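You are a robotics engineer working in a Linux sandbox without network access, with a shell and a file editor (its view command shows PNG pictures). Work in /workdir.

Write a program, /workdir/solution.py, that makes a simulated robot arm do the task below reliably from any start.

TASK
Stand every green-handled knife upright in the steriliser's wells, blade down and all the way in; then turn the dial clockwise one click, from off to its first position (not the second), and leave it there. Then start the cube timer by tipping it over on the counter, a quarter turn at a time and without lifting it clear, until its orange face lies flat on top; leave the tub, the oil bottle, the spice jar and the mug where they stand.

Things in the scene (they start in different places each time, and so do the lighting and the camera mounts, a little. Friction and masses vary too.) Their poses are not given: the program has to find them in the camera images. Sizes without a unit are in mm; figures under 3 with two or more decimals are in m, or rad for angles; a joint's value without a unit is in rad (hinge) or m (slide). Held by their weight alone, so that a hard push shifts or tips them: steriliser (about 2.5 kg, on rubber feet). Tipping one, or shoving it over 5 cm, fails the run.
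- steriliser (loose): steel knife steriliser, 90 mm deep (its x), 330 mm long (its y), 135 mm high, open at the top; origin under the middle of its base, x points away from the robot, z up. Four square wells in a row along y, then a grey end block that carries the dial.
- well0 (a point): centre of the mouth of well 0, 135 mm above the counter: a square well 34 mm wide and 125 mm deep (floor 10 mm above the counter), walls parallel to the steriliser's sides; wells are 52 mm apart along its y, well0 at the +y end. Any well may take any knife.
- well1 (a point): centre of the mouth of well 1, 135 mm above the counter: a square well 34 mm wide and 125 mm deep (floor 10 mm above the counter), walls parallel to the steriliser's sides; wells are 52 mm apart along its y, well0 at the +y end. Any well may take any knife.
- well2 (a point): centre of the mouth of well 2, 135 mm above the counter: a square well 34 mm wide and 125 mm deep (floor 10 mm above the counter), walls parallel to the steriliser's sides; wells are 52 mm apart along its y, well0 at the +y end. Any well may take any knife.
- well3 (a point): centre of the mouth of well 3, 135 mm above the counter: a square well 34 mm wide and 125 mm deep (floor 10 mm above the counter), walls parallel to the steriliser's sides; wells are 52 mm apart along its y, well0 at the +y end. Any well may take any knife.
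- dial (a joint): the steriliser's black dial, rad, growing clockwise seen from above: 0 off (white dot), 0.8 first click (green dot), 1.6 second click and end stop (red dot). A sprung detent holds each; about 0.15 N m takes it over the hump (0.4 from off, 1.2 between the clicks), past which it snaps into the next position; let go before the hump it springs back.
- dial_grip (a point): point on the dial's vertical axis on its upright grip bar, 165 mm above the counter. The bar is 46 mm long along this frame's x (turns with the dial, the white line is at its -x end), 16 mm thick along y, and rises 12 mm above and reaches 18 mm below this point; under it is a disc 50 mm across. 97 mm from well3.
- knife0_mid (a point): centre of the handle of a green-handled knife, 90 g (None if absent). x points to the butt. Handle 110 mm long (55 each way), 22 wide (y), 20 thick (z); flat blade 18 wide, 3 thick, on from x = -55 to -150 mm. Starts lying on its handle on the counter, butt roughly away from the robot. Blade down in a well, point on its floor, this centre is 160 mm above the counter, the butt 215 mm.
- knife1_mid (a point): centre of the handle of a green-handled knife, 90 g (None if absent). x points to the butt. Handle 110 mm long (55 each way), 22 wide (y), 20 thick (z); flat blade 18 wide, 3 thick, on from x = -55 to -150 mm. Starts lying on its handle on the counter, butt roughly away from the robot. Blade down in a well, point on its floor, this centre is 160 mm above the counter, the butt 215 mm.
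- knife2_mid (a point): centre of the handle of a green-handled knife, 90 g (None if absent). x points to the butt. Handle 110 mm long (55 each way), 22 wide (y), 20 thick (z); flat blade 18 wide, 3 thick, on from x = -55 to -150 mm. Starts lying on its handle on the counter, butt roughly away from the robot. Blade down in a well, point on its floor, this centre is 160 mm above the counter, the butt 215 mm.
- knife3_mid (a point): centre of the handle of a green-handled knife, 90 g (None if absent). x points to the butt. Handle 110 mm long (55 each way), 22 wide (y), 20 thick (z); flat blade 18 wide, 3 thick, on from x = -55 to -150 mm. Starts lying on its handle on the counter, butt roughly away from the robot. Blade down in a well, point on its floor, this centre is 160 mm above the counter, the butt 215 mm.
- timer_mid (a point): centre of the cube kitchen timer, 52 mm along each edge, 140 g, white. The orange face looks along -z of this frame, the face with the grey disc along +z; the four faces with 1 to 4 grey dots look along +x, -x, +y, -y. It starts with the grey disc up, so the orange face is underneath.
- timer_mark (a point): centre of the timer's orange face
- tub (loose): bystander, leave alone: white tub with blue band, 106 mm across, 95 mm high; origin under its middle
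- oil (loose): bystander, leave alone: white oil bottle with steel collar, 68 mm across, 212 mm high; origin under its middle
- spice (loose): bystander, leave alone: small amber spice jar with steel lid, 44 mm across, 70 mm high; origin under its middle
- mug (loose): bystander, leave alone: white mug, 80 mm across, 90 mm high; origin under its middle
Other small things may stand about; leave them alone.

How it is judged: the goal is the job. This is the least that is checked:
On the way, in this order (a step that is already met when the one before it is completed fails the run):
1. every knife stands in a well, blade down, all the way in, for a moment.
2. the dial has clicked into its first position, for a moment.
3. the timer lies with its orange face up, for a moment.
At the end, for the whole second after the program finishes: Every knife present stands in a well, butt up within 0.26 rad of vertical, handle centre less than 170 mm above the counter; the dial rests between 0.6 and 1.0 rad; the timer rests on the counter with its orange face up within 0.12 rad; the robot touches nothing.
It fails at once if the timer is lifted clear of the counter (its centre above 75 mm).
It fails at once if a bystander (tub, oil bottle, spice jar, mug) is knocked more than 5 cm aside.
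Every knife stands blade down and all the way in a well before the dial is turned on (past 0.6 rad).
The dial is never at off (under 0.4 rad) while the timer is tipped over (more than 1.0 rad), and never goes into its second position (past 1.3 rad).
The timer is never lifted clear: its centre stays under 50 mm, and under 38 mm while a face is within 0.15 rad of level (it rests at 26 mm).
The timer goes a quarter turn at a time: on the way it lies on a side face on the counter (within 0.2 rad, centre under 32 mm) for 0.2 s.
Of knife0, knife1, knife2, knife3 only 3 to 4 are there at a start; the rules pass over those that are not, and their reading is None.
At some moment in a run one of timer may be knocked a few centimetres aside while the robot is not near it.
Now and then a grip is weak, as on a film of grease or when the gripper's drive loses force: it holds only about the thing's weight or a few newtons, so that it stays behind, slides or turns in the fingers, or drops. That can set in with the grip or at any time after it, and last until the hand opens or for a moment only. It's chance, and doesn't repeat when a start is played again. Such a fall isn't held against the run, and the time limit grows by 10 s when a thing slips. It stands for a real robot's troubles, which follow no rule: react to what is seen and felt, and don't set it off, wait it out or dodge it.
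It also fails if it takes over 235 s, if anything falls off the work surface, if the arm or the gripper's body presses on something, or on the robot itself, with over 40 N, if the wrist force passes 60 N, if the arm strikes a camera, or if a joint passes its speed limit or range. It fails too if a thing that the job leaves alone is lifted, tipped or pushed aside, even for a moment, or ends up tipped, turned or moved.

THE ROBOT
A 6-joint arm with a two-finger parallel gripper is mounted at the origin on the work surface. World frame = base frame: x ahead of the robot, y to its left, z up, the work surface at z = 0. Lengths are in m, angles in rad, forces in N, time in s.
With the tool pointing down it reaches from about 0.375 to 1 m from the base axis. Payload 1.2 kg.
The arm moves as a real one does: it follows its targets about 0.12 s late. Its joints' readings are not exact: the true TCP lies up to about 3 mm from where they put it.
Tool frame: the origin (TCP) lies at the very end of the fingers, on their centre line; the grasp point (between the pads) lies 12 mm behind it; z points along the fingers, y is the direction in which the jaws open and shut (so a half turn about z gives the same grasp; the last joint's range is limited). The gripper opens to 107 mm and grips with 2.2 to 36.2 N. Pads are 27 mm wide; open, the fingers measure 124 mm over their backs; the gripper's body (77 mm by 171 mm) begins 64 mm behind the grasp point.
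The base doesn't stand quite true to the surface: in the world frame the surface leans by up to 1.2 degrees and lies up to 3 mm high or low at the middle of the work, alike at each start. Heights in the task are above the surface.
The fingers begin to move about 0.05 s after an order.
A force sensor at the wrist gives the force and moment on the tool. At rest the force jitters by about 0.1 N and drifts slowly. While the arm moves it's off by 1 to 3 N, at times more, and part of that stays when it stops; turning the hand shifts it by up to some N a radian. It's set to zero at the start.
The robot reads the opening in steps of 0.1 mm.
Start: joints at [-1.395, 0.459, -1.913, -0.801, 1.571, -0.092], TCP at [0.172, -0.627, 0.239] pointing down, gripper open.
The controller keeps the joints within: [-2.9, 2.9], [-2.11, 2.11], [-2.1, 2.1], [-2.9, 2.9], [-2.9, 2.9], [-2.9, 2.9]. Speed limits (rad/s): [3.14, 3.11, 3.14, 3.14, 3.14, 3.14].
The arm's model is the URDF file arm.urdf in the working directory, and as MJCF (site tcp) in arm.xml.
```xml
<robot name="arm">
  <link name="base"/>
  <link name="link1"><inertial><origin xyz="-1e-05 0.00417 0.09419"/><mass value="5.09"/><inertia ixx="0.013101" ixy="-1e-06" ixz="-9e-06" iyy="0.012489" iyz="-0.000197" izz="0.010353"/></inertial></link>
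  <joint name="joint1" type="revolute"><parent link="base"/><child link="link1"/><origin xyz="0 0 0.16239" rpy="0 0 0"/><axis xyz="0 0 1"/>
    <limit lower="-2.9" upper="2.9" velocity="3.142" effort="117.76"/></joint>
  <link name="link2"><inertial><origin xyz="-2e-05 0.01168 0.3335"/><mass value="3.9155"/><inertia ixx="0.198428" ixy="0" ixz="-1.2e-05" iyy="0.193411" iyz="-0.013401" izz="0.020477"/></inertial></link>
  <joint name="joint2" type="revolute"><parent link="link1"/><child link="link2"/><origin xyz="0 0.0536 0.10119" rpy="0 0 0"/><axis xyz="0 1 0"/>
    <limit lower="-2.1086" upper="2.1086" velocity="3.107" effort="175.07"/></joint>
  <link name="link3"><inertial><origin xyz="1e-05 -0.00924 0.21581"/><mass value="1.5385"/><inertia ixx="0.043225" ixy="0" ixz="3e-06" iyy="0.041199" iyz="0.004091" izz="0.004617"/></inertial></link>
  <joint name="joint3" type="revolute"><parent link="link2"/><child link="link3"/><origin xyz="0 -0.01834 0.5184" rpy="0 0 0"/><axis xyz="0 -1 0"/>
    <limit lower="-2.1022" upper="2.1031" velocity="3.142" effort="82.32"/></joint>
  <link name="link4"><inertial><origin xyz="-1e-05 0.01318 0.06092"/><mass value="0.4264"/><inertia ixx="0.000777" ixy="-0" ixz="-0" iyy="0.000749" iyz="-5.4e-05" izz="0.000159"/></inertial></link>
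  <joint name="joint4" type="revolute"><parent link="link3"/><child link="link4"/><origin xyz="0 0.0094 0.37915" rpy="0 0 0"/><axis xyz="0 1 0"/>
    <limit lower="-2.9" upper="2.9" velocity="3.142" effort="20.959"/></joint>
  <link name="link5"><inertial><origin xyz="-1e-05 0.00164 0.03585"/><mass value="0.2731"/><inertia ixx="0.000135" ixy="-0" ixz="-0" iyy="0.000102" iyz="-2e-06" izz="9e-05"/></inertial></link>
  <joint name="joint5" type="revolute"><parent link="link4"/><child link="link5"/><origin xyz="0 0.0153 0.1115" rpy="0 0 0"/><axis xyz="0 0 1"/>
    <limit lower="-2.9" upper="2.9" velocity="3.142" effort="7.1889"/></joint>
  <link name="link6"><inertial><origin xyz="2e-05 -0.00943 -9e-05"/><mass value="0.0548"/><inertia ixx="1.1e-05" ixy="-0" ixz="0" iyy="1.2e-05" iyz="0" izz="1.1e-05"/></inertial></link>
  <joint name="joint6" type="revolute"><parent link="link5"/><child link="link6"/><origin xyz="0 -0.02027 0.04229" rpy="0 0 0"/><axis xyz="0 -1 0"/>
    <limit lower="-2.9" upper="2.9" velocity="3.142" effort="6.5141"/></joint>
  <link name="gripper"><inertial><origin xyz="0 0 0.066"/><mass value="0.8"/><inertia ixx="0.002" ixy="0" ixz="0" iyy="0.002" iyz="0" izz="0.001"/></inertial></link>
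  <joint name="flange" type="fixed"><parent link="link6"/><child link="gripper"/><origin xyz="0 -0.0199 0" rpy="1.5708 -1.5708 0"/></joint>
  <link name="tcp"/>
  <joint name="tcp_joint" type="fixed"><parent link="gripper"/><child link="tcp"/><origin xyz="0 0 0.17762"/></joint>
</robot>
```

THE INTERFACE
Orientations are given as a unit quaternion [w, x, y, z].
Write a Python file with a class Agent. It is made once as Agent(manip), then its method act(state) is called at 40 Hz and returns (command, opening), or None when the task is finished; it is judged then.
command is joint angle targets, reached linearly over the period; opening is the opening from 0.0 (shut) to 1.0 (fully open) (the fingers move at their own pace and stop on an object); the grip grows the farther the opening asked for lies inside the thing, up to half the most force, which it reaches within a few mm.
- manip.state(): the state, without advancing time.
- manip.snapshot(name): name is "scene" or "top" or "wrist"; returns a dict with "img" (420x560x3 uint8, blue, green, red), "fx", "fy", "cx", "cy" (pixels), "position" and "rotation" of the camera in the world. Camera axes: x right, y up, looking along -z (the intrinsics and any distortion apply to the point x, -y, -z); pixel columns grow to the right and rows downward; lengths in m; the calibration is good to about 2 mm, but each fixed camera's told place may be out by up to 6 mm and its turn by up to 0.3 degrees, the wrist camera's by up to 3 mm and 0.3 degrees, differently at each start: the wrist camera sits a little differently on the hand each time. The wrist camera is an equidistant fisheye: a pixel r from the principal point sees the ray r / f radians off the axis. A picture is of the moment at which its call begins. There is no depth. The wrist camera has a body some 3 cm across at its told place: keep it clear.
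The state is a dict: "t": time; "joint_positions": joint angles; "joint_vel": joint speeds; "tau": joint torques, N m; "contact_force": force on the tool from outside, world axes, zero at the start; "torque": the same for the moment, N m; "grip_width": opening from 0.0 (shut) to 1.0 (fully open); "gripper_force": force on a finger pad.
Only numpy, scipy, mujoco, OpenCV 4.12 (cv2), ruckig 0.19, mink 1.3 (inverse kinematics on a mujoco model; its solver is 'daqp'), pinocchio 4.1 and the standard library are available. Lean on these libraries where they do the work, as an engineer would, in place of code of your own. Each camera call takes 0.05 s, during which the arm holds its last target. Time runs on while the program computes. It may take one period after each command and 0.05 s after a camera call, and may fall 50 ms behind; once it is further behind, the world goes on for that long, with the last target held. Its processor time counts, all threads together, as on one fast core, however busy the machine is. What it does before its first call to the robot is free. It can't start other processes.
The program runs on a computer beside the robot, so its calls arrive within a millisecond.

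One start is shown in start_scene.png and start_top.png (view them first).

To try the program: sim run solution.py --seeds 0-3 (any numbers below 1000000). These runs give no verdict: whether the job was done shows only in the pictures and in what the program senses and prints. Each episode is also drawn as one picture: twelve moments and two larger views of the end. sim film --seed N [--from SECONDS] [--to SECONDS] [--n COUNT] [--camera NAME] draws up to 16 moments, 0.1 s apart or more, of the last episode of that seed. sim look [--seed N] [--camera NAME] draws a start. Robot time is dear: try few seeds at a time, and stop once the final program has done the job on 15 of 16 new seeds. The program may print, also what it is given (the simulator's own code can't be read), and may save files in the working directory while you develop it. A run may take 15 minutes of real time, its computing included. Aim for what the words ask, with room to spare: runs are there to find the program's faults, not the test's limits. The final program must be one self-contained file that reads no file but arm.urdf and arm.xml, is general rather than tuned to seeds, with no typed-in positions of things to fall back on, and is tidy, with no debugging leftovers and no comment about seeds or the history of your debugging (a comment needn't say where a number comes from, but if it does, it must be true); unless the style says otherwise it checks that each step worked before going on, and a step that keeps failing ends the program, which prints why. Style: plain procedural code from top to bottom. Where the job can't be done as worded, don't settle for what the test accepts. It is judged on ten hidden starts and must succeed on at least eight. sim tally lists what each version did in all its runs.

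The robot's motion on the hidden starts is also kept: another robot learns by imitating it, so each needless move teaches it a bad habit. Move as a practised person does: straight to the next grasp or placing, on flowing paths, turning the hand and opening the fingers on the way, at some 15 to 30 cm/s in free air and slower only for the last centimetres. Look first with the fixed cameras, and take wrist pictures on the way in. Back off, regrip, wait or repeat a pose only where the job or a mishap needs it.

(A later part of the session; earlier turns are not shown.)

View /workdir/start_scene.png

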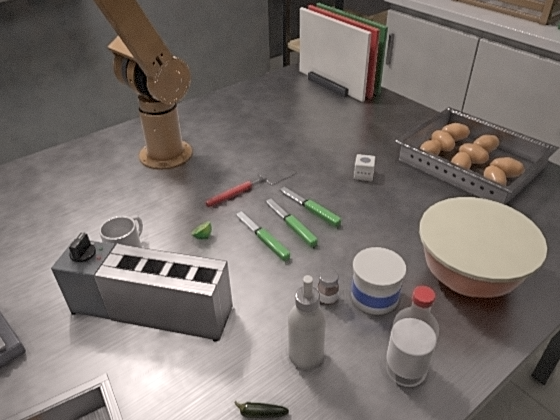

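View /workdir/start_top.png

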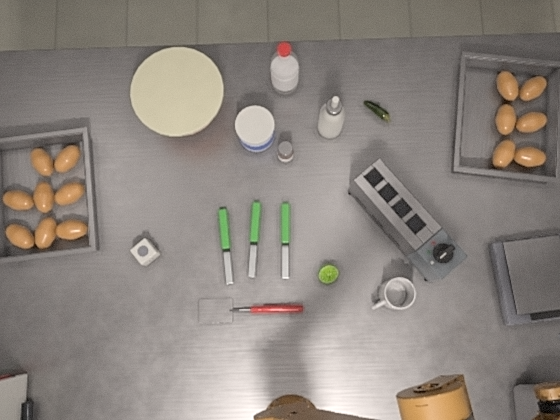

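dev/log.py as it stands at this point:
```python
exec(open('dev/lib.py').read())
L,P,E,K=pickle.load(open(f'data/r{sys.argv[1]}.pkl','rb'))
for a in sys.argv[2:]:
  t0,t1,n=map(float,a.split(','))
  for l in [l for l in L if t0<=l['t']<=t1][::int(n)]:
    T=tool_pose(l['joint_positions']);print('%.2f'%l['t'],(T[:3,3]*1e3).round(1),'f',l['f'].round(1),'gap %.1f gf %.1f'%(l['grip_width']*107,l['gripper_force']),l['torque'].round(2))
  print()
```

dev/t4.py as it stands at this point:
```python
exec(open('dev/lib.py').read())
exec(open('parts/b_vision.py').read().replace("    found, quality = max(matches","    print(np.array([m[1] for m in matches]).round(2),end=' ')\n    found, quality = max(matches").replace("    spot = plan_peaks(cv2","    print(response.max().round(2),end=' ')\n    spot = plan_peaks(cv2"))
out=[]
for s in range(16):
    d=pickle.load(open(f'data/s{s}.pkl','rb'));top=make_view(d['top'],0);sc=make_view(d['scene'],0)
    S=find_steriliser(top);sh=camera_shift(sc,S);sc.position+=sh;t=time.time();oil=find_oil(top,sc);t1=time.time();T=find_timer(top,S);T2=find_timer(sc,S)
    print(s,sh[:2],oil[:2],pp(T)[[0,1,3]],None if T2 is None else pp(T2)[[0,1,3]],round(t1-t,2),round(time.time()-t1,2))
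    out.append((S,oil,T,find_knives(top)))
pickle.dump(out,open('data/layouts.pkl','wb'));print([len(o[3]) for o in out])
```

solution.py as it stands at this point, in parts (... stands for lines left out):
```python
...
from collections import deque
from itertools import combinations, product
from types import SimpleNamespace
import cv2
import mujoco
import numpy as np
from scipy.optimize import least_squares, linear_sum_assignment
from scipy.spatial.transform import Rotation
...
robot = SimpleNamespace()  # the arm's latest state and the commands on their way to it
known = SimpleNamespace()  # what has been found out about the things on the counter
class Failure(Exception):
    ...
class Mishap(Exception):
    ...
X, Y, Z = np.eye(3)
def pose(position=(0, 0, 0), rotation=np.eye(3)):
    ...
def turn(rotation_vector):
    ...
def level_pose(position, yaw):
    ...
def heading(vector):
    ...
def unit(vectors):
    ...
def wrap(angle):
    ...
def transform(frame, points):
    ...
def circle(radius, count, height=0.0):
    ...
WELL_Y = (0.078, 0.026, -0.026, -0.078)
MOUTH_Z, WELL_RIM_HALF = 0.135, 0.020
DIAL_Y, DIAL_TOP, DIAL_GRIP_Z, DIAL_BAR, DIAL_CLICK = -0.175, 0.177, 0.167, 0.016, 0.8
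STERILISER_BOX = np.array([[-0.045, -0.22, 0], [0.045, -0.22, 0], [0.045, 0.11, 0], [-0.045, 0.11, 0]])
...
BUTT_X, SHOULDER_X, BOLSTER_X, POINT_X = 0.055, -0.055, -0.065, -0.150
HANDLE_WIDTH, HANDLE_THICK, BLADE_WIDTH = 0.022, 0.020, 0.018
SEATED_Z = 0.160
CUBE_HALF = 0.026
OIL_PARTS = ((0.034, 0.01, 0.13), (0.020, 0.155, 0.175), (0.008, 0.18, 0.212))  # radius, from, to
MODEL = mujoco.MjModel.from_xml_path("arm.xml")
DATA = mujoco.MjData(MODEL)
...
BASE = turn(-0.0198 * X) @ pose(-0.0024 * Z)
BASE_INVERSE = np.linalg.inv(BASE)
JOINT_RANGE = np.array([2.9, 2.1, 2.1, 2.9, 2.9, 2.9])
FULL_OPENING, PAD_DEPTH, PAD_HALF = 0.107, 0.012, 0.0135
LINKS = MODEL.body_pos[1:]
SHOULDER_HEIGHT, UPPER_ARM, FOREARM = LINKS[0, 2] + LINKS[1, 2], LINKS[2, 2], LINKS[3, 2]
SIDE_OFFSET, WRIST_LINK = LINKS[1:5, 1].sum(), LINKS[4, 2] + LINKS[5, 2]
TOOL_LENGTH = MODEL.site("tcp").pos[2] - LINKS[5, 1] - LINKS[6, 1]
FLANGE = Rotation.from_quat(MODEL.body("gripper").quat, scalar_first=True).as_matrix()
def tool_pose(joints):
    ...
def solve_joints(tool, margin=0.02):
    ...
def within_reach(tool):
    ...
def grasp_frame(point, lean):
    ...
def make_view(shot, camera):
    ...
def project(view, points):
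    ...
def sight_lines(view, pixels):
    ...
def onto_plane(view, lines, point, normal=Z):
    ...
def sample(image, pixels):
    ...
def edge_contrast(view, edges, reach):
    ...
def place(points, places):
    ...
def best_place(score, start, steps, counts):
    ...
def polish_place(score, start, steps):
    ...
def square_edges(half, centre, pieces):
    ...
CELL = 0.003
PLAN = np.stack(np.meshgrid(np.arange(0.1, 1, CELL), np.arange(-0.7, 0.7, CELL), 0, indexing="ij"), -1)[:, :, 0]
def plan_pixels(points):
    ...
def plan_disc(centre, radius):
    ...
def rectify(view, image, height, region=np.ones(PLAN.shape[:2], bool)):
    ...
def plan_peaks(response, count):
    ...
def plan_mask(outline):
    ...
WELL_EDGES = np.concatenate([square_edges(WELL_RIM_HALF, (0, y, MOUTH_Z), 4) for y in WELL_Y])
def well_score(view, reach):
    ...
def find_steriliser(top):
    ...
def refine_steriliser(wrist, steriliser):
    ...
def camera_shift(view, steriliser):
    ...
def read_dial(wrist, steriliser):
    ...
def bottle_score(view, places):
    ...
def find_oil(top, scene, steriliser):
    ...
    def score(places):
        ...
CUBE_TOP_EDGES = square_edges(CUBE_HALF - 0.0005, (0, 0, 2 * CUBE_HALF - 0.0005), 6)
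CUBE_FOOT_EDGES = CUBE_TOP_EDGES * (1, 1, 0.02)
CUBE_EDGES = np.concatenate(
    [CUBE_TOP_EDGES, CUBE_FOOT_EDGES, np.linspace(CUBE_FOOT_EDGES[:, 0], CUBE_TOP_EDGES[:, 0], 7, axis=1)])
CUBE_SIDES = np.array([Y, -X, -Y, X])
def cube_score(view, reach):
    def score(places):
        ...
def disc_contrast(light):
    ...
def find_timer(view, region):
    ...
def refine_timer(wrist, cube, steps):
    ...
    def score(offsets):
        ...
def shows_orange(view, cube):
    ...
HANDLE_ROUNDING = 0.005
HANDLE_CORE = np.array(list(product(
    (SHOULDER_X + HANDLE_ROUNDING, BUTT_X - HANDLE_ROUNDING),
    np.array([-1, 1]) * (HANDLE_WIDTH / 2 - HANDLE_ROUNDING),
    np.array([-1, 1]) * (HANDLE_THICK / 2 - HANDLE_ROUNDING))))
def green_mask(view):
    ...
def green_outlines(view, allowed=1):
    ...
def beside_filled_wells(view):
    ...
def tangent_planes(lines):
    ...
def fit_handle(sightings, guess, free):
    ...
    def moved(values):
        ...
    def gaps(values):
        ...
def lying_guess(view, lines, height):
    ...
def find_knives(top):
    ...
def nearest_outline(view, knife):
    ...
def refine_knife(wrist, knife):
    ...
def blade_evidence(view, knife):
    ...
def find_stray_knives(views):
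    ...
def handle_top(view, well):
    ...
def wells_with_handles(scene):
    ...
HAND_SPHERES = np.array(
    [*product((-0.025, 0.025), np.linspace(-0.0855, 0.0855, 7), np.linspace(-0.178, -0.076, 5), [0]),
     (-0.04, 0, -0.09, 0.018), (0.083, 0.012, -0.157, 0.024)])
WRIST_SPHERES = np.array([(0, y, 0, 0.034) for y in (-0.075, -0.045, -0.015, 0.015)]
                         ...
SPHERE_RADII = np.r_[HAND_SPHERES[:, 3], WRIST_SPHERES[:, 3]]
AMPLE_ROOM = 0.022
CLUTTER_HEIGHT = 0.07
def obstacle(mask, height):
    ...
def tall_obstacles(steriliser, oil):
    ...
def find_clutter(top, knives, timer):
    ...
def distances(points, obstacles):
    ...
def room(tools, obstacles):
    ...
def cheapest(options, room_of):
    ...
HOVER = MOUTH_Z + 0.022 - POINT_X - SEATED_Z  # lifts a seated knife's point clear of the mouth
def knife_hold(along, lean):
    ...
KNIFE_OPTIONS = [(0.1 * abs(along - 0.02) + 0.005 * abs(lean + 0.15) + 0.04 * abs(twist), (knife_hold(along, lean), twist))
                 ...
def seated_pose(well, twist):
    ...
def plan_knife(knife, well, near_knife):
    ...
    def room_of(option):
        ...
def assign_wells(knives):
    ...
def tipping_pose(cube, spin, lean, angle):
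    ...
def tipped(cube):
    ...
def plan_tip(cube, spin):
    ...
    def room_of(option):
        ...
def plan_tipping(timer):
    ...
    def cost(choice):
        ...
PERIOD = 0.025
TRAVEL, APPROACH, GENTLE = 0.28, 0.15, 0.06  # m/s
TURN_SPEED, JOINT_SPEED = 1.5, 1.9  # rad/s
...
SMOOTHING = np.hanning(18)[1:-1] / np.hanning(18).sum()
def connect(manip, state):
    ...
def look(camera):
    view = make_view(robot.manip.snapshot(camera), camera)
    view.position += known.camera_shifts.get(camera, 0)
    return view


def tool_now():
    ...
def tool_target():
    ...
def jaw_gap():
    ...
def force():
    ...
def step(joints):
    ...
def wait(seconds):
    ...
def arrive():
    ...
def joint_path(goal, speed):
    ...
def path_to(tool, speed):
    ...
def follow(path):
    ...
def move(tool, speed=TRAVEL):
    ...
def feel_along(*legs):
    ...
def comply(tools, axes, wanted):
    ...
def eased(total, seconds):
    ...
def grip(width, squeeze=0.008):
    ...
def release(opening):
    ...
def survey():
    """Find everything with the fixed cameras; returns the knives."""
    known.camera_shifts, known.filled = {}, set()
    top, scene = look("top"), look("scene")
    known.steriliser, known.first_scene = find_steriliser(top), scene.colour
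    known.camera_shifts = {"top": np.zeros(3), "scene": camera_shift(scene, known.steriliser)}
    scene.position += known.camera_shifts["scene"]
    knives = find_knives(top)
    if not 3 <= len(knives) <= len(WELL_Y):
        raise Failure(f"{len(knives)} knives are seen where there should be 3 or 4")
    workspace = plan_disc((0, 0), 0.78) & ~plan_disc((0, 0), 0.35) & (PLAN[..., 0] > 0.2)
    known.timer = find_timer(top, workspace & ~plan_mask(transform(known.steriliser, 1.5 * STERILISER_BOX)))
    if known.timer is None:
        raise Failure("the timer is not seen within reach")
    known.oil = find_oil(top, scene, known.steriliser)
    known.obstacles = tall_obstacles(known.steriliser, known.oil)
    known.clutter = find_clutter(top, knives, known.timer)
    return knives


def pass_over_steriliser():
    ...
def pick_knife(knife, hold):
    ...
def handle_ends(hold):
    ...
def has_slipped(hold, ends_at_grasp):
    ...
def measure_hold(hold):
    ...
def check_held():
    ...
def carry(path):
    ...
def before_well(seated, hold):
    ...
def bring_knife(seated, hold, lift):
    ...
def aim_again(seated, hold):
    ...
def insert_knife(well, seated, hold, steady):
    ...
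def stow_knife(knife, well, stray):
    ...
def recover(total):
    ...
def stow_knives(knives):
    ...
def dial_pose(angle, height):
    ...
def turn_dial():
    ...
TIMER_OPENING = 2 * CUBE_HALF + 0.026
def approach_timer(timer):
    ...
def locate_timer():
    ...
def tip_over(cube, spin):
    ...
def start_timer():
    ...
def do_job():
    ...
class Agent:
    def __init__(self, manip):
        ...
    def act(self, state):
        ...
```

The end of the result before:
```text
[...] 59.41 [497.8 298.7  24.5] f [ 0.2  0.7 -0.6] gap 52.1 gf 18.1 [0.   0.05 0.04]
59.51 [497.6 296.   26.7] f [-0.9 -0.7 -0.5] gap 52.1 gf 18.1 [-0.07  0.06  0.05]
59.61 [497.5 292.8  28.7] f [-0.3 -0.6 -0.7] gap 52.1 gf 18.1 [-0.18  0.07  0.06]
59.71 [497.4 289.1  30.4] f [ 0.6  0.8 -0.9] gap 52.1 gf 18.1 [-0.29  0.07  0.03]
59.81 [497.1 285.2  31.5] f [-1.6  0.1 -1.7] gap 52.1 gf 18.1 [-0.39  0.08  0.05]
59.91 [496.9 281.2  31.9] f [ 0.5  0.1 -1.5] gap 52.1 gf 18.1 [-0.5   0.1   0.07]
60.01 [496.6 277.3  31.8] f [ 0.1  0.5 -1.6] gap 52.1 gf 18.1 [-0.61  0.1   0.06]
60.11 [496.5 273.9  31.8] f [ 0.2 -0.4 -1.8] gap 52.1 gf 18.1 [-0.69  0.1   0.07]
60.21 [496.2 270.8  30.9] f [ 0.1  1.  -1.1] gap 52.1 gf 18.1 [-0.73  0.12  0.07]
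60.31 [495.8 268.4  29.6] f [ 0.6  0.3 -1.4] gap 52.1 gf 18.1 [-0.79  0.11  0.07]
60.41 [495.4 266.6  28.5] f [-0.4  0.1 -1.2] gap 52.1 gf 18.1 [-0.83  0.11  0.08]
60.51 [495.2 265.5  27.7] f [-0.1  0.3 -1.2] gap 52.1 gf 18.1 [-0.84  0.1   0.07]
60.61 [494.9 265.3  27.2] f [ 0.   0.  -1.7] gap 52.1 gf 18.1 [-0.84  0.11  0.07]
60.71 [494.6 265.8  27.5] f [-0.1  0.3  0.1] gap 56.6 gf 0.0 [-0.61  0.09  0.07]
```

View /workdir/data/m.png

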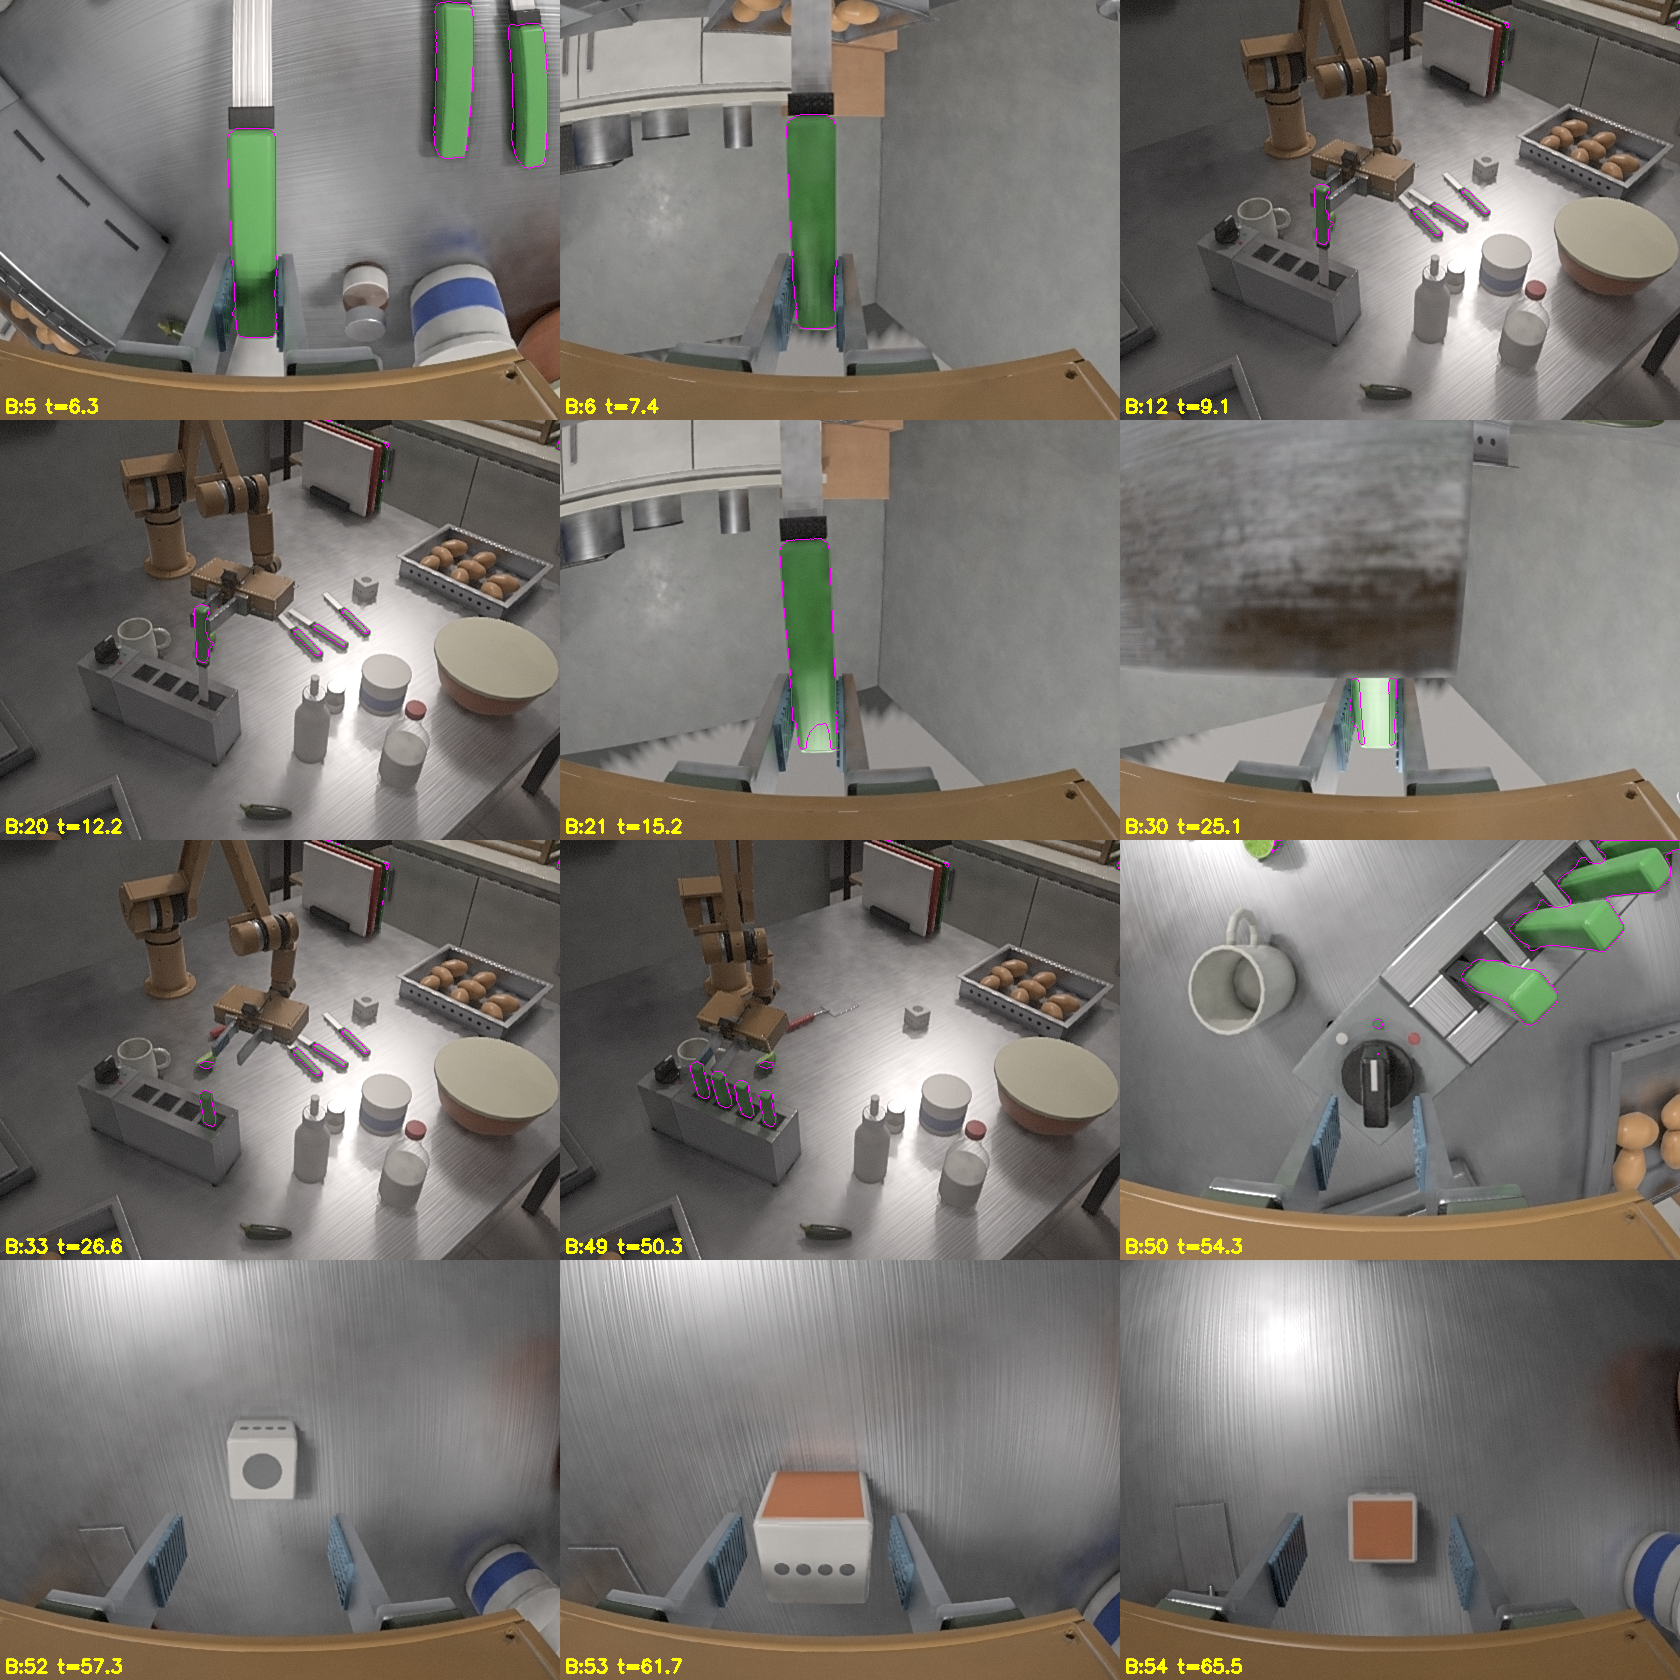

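```bash
cd /workdir; cat > dev/t7.py <<'E'
exec(open('dev/lib.py').read())
o=[];A=[]
for s in range(16):
    d=pickle.load(open(f'data/s{s}.pkl','rb'));w=make_view(d['wrist'],'wrist');T=tool_pose(d['st']['joint_positions'])
    b,g,r=cv2.split(w.colour);blue=(b-r)/(b+10);row=[]
    for side in(-1,1):
        tip=transform(T,np.array([[.0135,side*.0535,0]]));px=project(w,tip)[0]
        if s<8:o.append(overlay(d['wrist'],w,tip,k=6,m=25,size=(225,225)))
        grid=px+np.mgrid[-14:14:.25,-14:14:.25].T
        pts=grid[sample(blue,grid)>.17]
        row+=[side*np.percentile(side*pts[:,0],.5)-px[0],np.percentile(pts[:,1],.5)-px[1]]
    print(s,np.round(row,1));A.append(row)
print(np.mean(A,0),np.std(A,0))
L,P,E,K=pickle.load(open('data/rB.pkl','rb'));vars(known).update(K);known.filled=set()
for i in(7,11):
    wrist=make_view(P[i],'wrist');scene=make_view(P[i+1],'scene');scene.position+=K['camera_shifts']['scene']
    tool=tool_pose(P[i]['st']['joint_positions']);ex=tool@np.linalg.inv(knife_hold(.026,-.01));pivot=tool@pose(-.012*Z)
    changed = np.abs(scene.colour - known.first_scene).max(2) > 15
    pieces = [lines for lines in green_outlines(scene, beside_filled_wells(scene) & changed) if np.linalg.norm(np.cross(lines, pivot[:3, 3] - scene.position), axis=1).min() < 0.03]
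    o.append(overlay(P[i+1],scene,scene.position+np.concatenate(pieces),m=5,size=(225,225)))
    o.append(overlay(P[i+1],scene,transform(ex,boxpts(-.055,.055,.011,.01)),m=5,size=(225,225)))
    o.append(overlay(P[i],wrist,transform(ex,boxpts(-.055,.055,.011,.01)),k=1,m=5,size=(225,225)))
    o.append(overlay(P[i+1],scene,transform(known.steriliser,WELL_EDGES),m=5,k=3,size=(225,225)))
    print(np.linalg.inv(tool)@np.r_[wrist.position,1])
mont(o,8)
E
python dev/t7.py
```

View /workdir/data/m.png

```text
0 [0.2 9.2 1.9 8.6]
Traceback (most recent call last):
  File "/workdir/dev/t7.py", line 11, in <module>
    row+=[side*np.percentile(side*pts[:,0],.5)-px[0],np.percentile(pts[:,1],.5)-px[1]]
               ~~~~~~~~~~~~~^^^^^^^^^^^^^^^^^^
IndexError: index -1 is out of bounds for axis 0 with size 0
```

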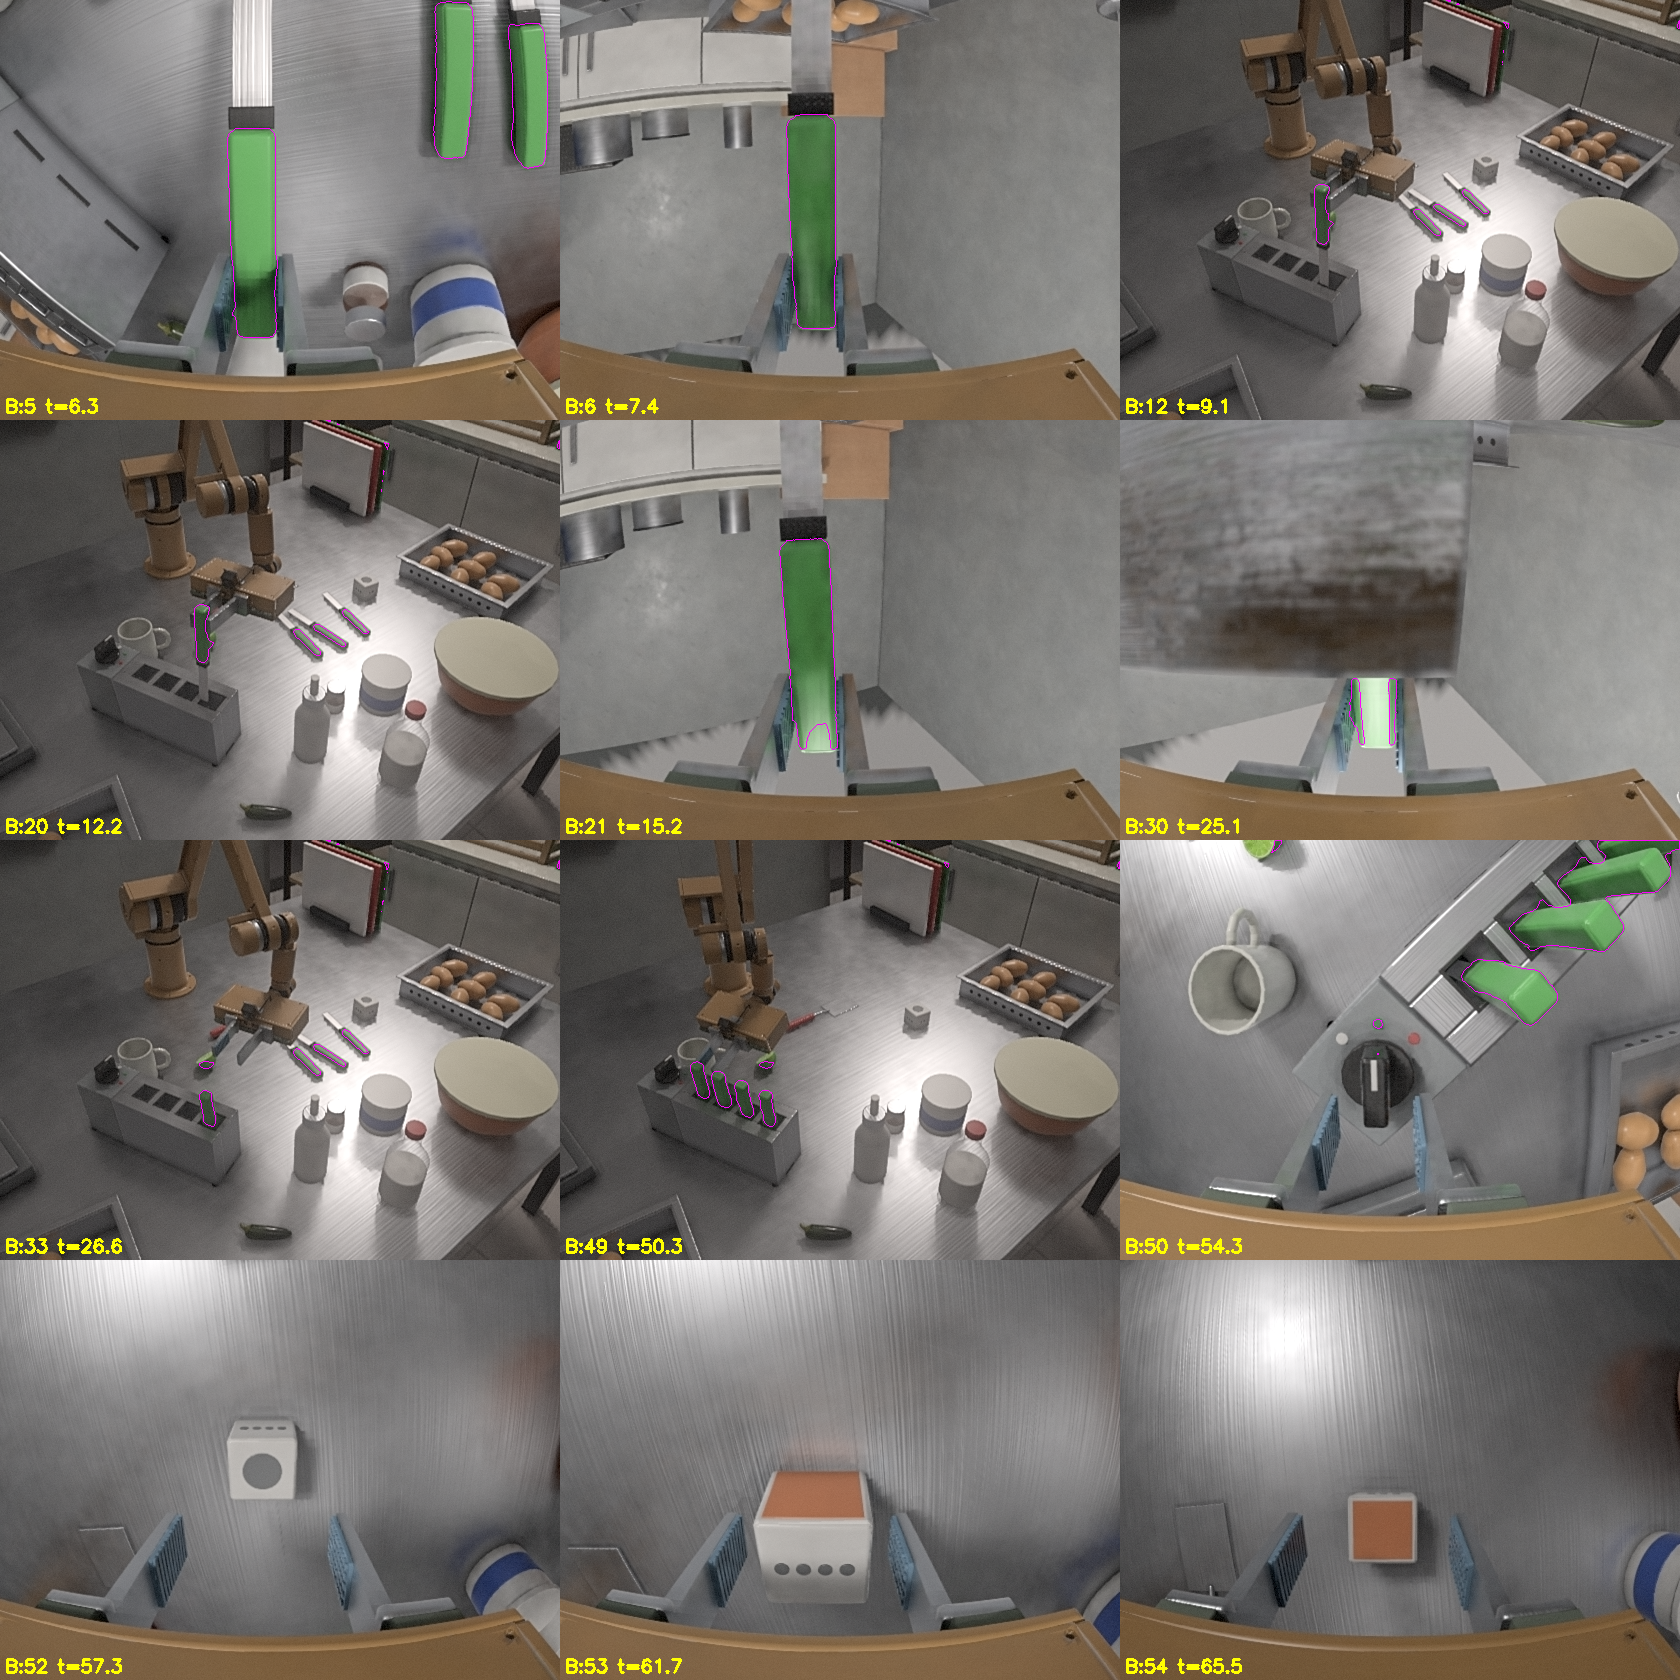

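```bash
cd /workdir; sed -i 's/np.mgrid\[-14:14:.25,-14:14:.25\]/np.mgrid[-18:18:.25,-10:30:.25]/' dev/t7.py; sed -i 's/side\*np.percentile(side\*pts\[:,0\],.5)-px\[0\]/pts[pts[:,1]<np.percentile(pts[:,1],.5)+8,0].mean()-px[0]/' dev/t7.py; python dev/t7.py
```

View /workdir/data/m.png

```text
0 [-4.3  9.8  6.1  9. ]
Traceback (most recent call last):
  File "/workdir/dev/t7.py", line 11, in <module>
    row+=[pts[pts[:,1]<np.percentile(pts[:,1],.5)+8,0].mean()-px[0],np.percentile(pts[:,1],.5)-px[1]]
                       ~~~~~~~~~~~~~^^^^^^^^^^^^^
IndexError: index -1 is out of bounds for axis 0 with size 0
```

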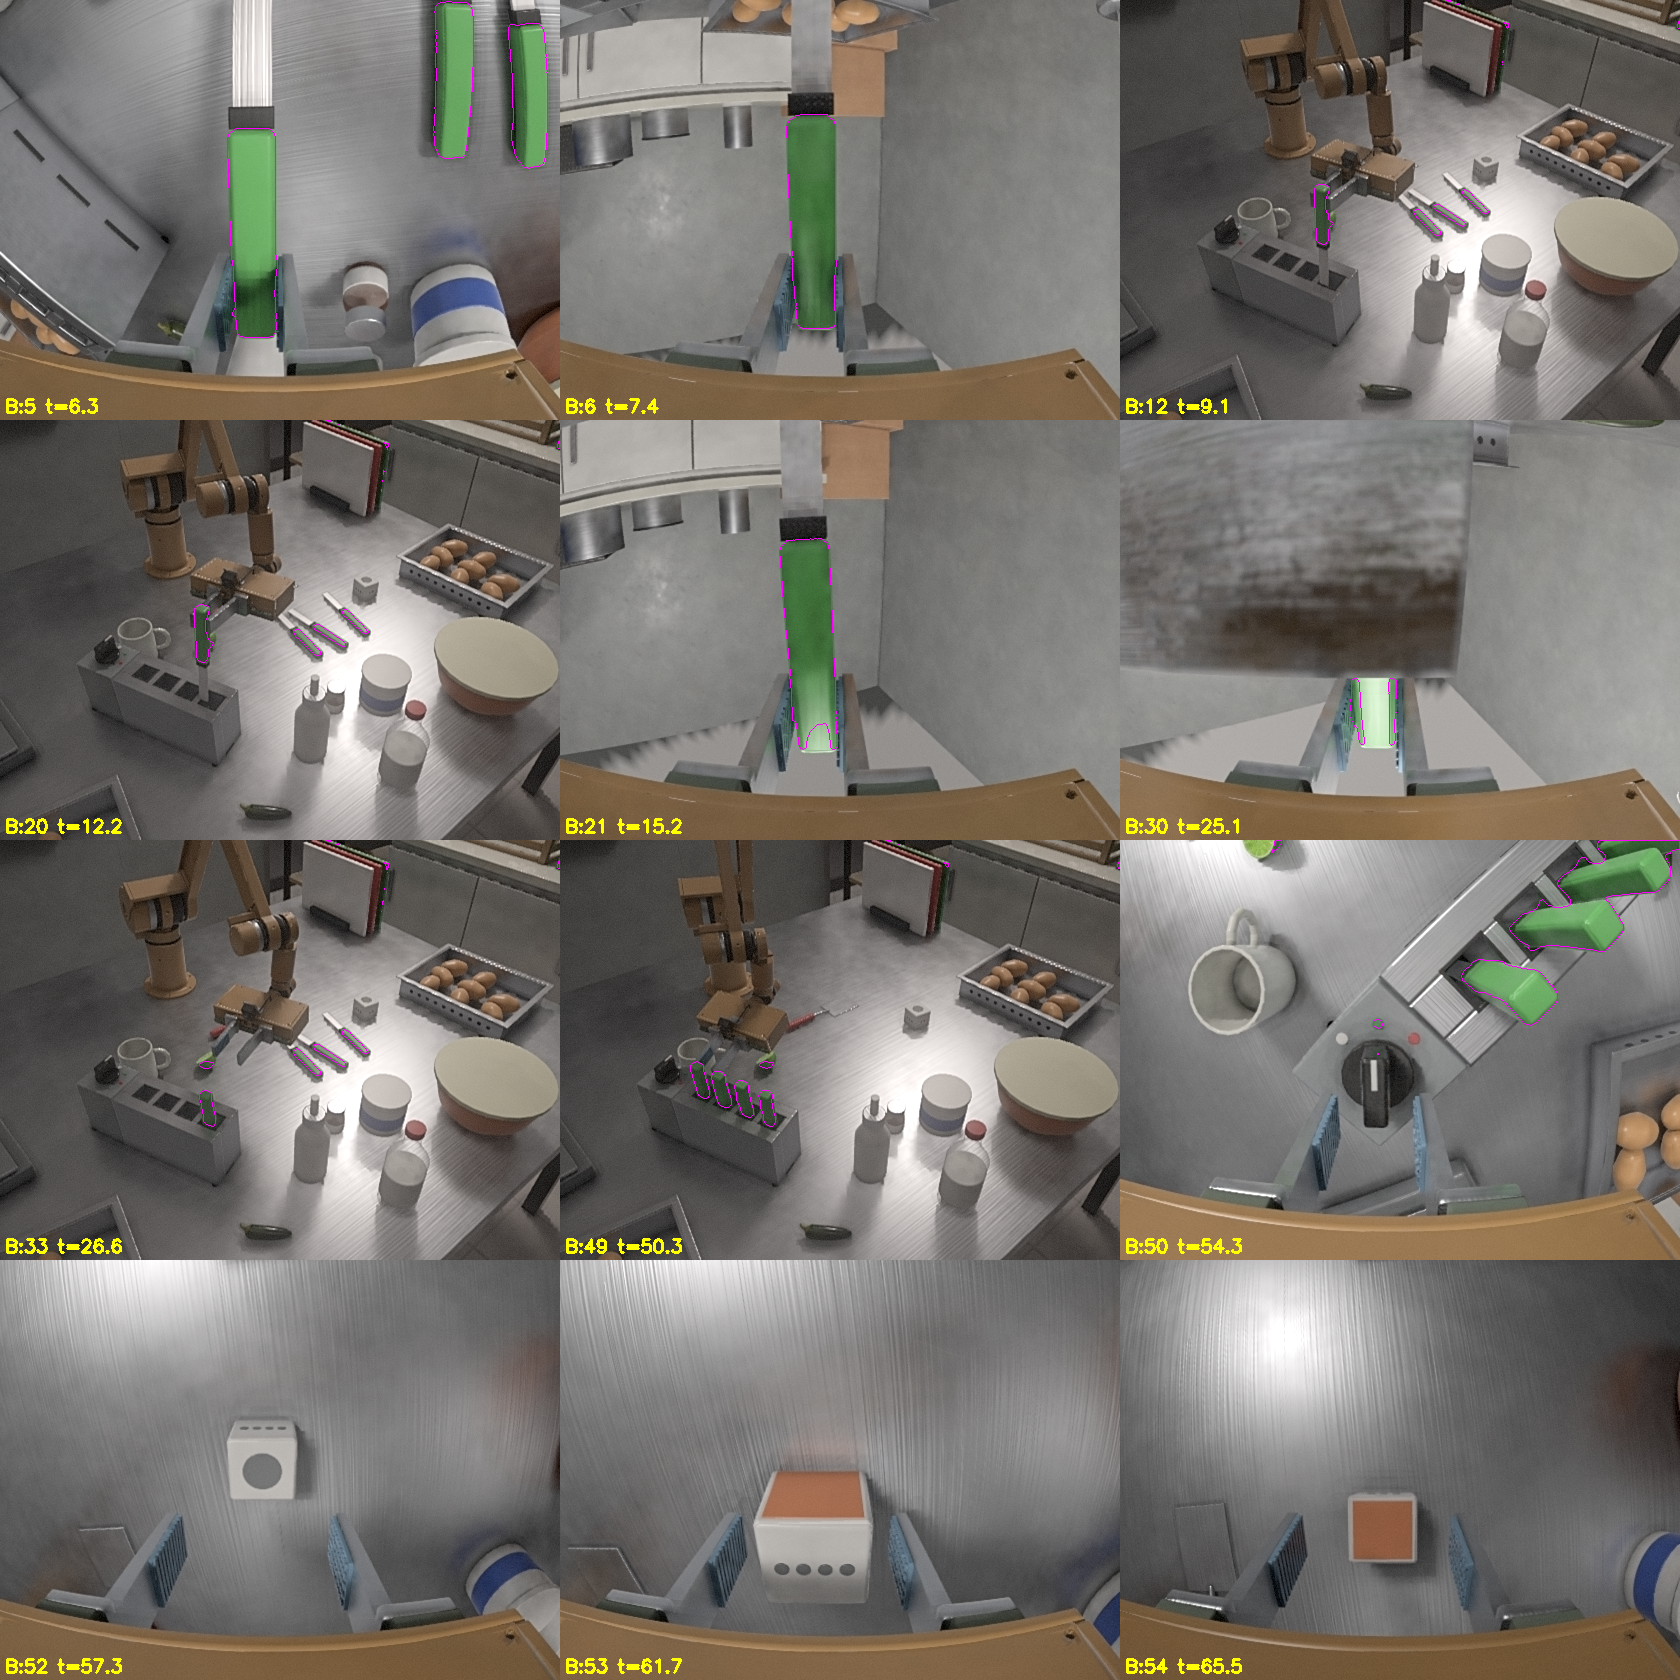

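```bash
cd /workdir; python - <<'E'
s=open('dev/t7.py').read()
i=s.index("        grid=");j=s.index("L,P,E,K")
s=s[:i]+"    print(s,px,d['st']['grip_width'],w.colour[300,135],w.colour[300,372])\n"+s[j:]
s=s.replace("if s<8:","").replace("k=6,m=25","k=4,m=45").replace("mont(o,8)","mont(o,8,'data/p.png')")
open('dev/t7.py','w').write(s)
E
python dev/t7.py
```

View /workdir/data/p.png

```text
0 [356.175  247.4743] 1.0002060696890223 [76.9014 67.9037 58.3258] [55.612  47.7849 39.4852]
1 [356.1748 247.4744] 1.0002060696890223 [83.7569 73.1058 60.8926] [76.5092 71.1736 64.5167]
2 [356.1723 247.4678] 1.0002060696890223 [81.0056 71.6241 62.1289] [100.3395  90.1549  77.3374]
3 [356.1691 247.4747] 1.0002060696890223 [45.3902 35.1737 28.1122] [70.3529 59.8055 46.5004]
4 [356.1755 247.476 ] 1.0002060696890223 [63.2417 53.2975 45.3703] [74.468  68.0234 66.3937]
5 [356.1713 247.4684] 1.0002060696890223 [37.0175 28.6315 22.7947] [54.5975 45.4362 35.4364]
6 [356.179  247.4769] 1.0002060696890223 [60.7341 51.9432 43.3884] [45.1511 37.6998 29.0299]
7 [356.1816 247.4774] 1.0002060696890223 [61.8396 53.2023 43.2064] [74.9338 64.9242 49.9111]
8 [356.1725 247.473 ] 1.0002060696890223 [74.1922 65.1745 55.1418] [77.3381 70.1346 65.0003]
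9 [356.1743 247.4656] 1.0002060696890223 [77.6924 70.698  62.583 ] [90.1368 83.5895 76.037 ]
10 [356.1711 247.4717] 1.0002060696890223 [73.069  62.0634 50.1078] [55.6955 46.5807 37.0928]
11 [356.1756 247.4714] 1.0002060696890223 [37.2321 30.1226 23.328 ] [38.3888 33.5499 29.5768]
12 [356.1662 247.4719] 1.0002060696890223 [63.8904 55.9401 45.0574] [115.5261 102.9862  86.6929]
13 [356.1755 247.4644] 1.0002060696890223 [76.2836 72.9146 66.464 ] [91.7554 84.1201 73.2122]
14 [356.1691 247.4715] 1.0002060696890223 [78.7757 69.7279 60.7281] [100.8788  88.109   73.1285]
15 [356.1743 247.4812] 1.0002060696890223 [72.3701 65.4199 59.0477] [121.8374 107.6327  90.5094]
[ 0.0828  0.0124 -0.1569  1.    ]
[ 0.0828  0.0124 -0.1569  1.    ]
```

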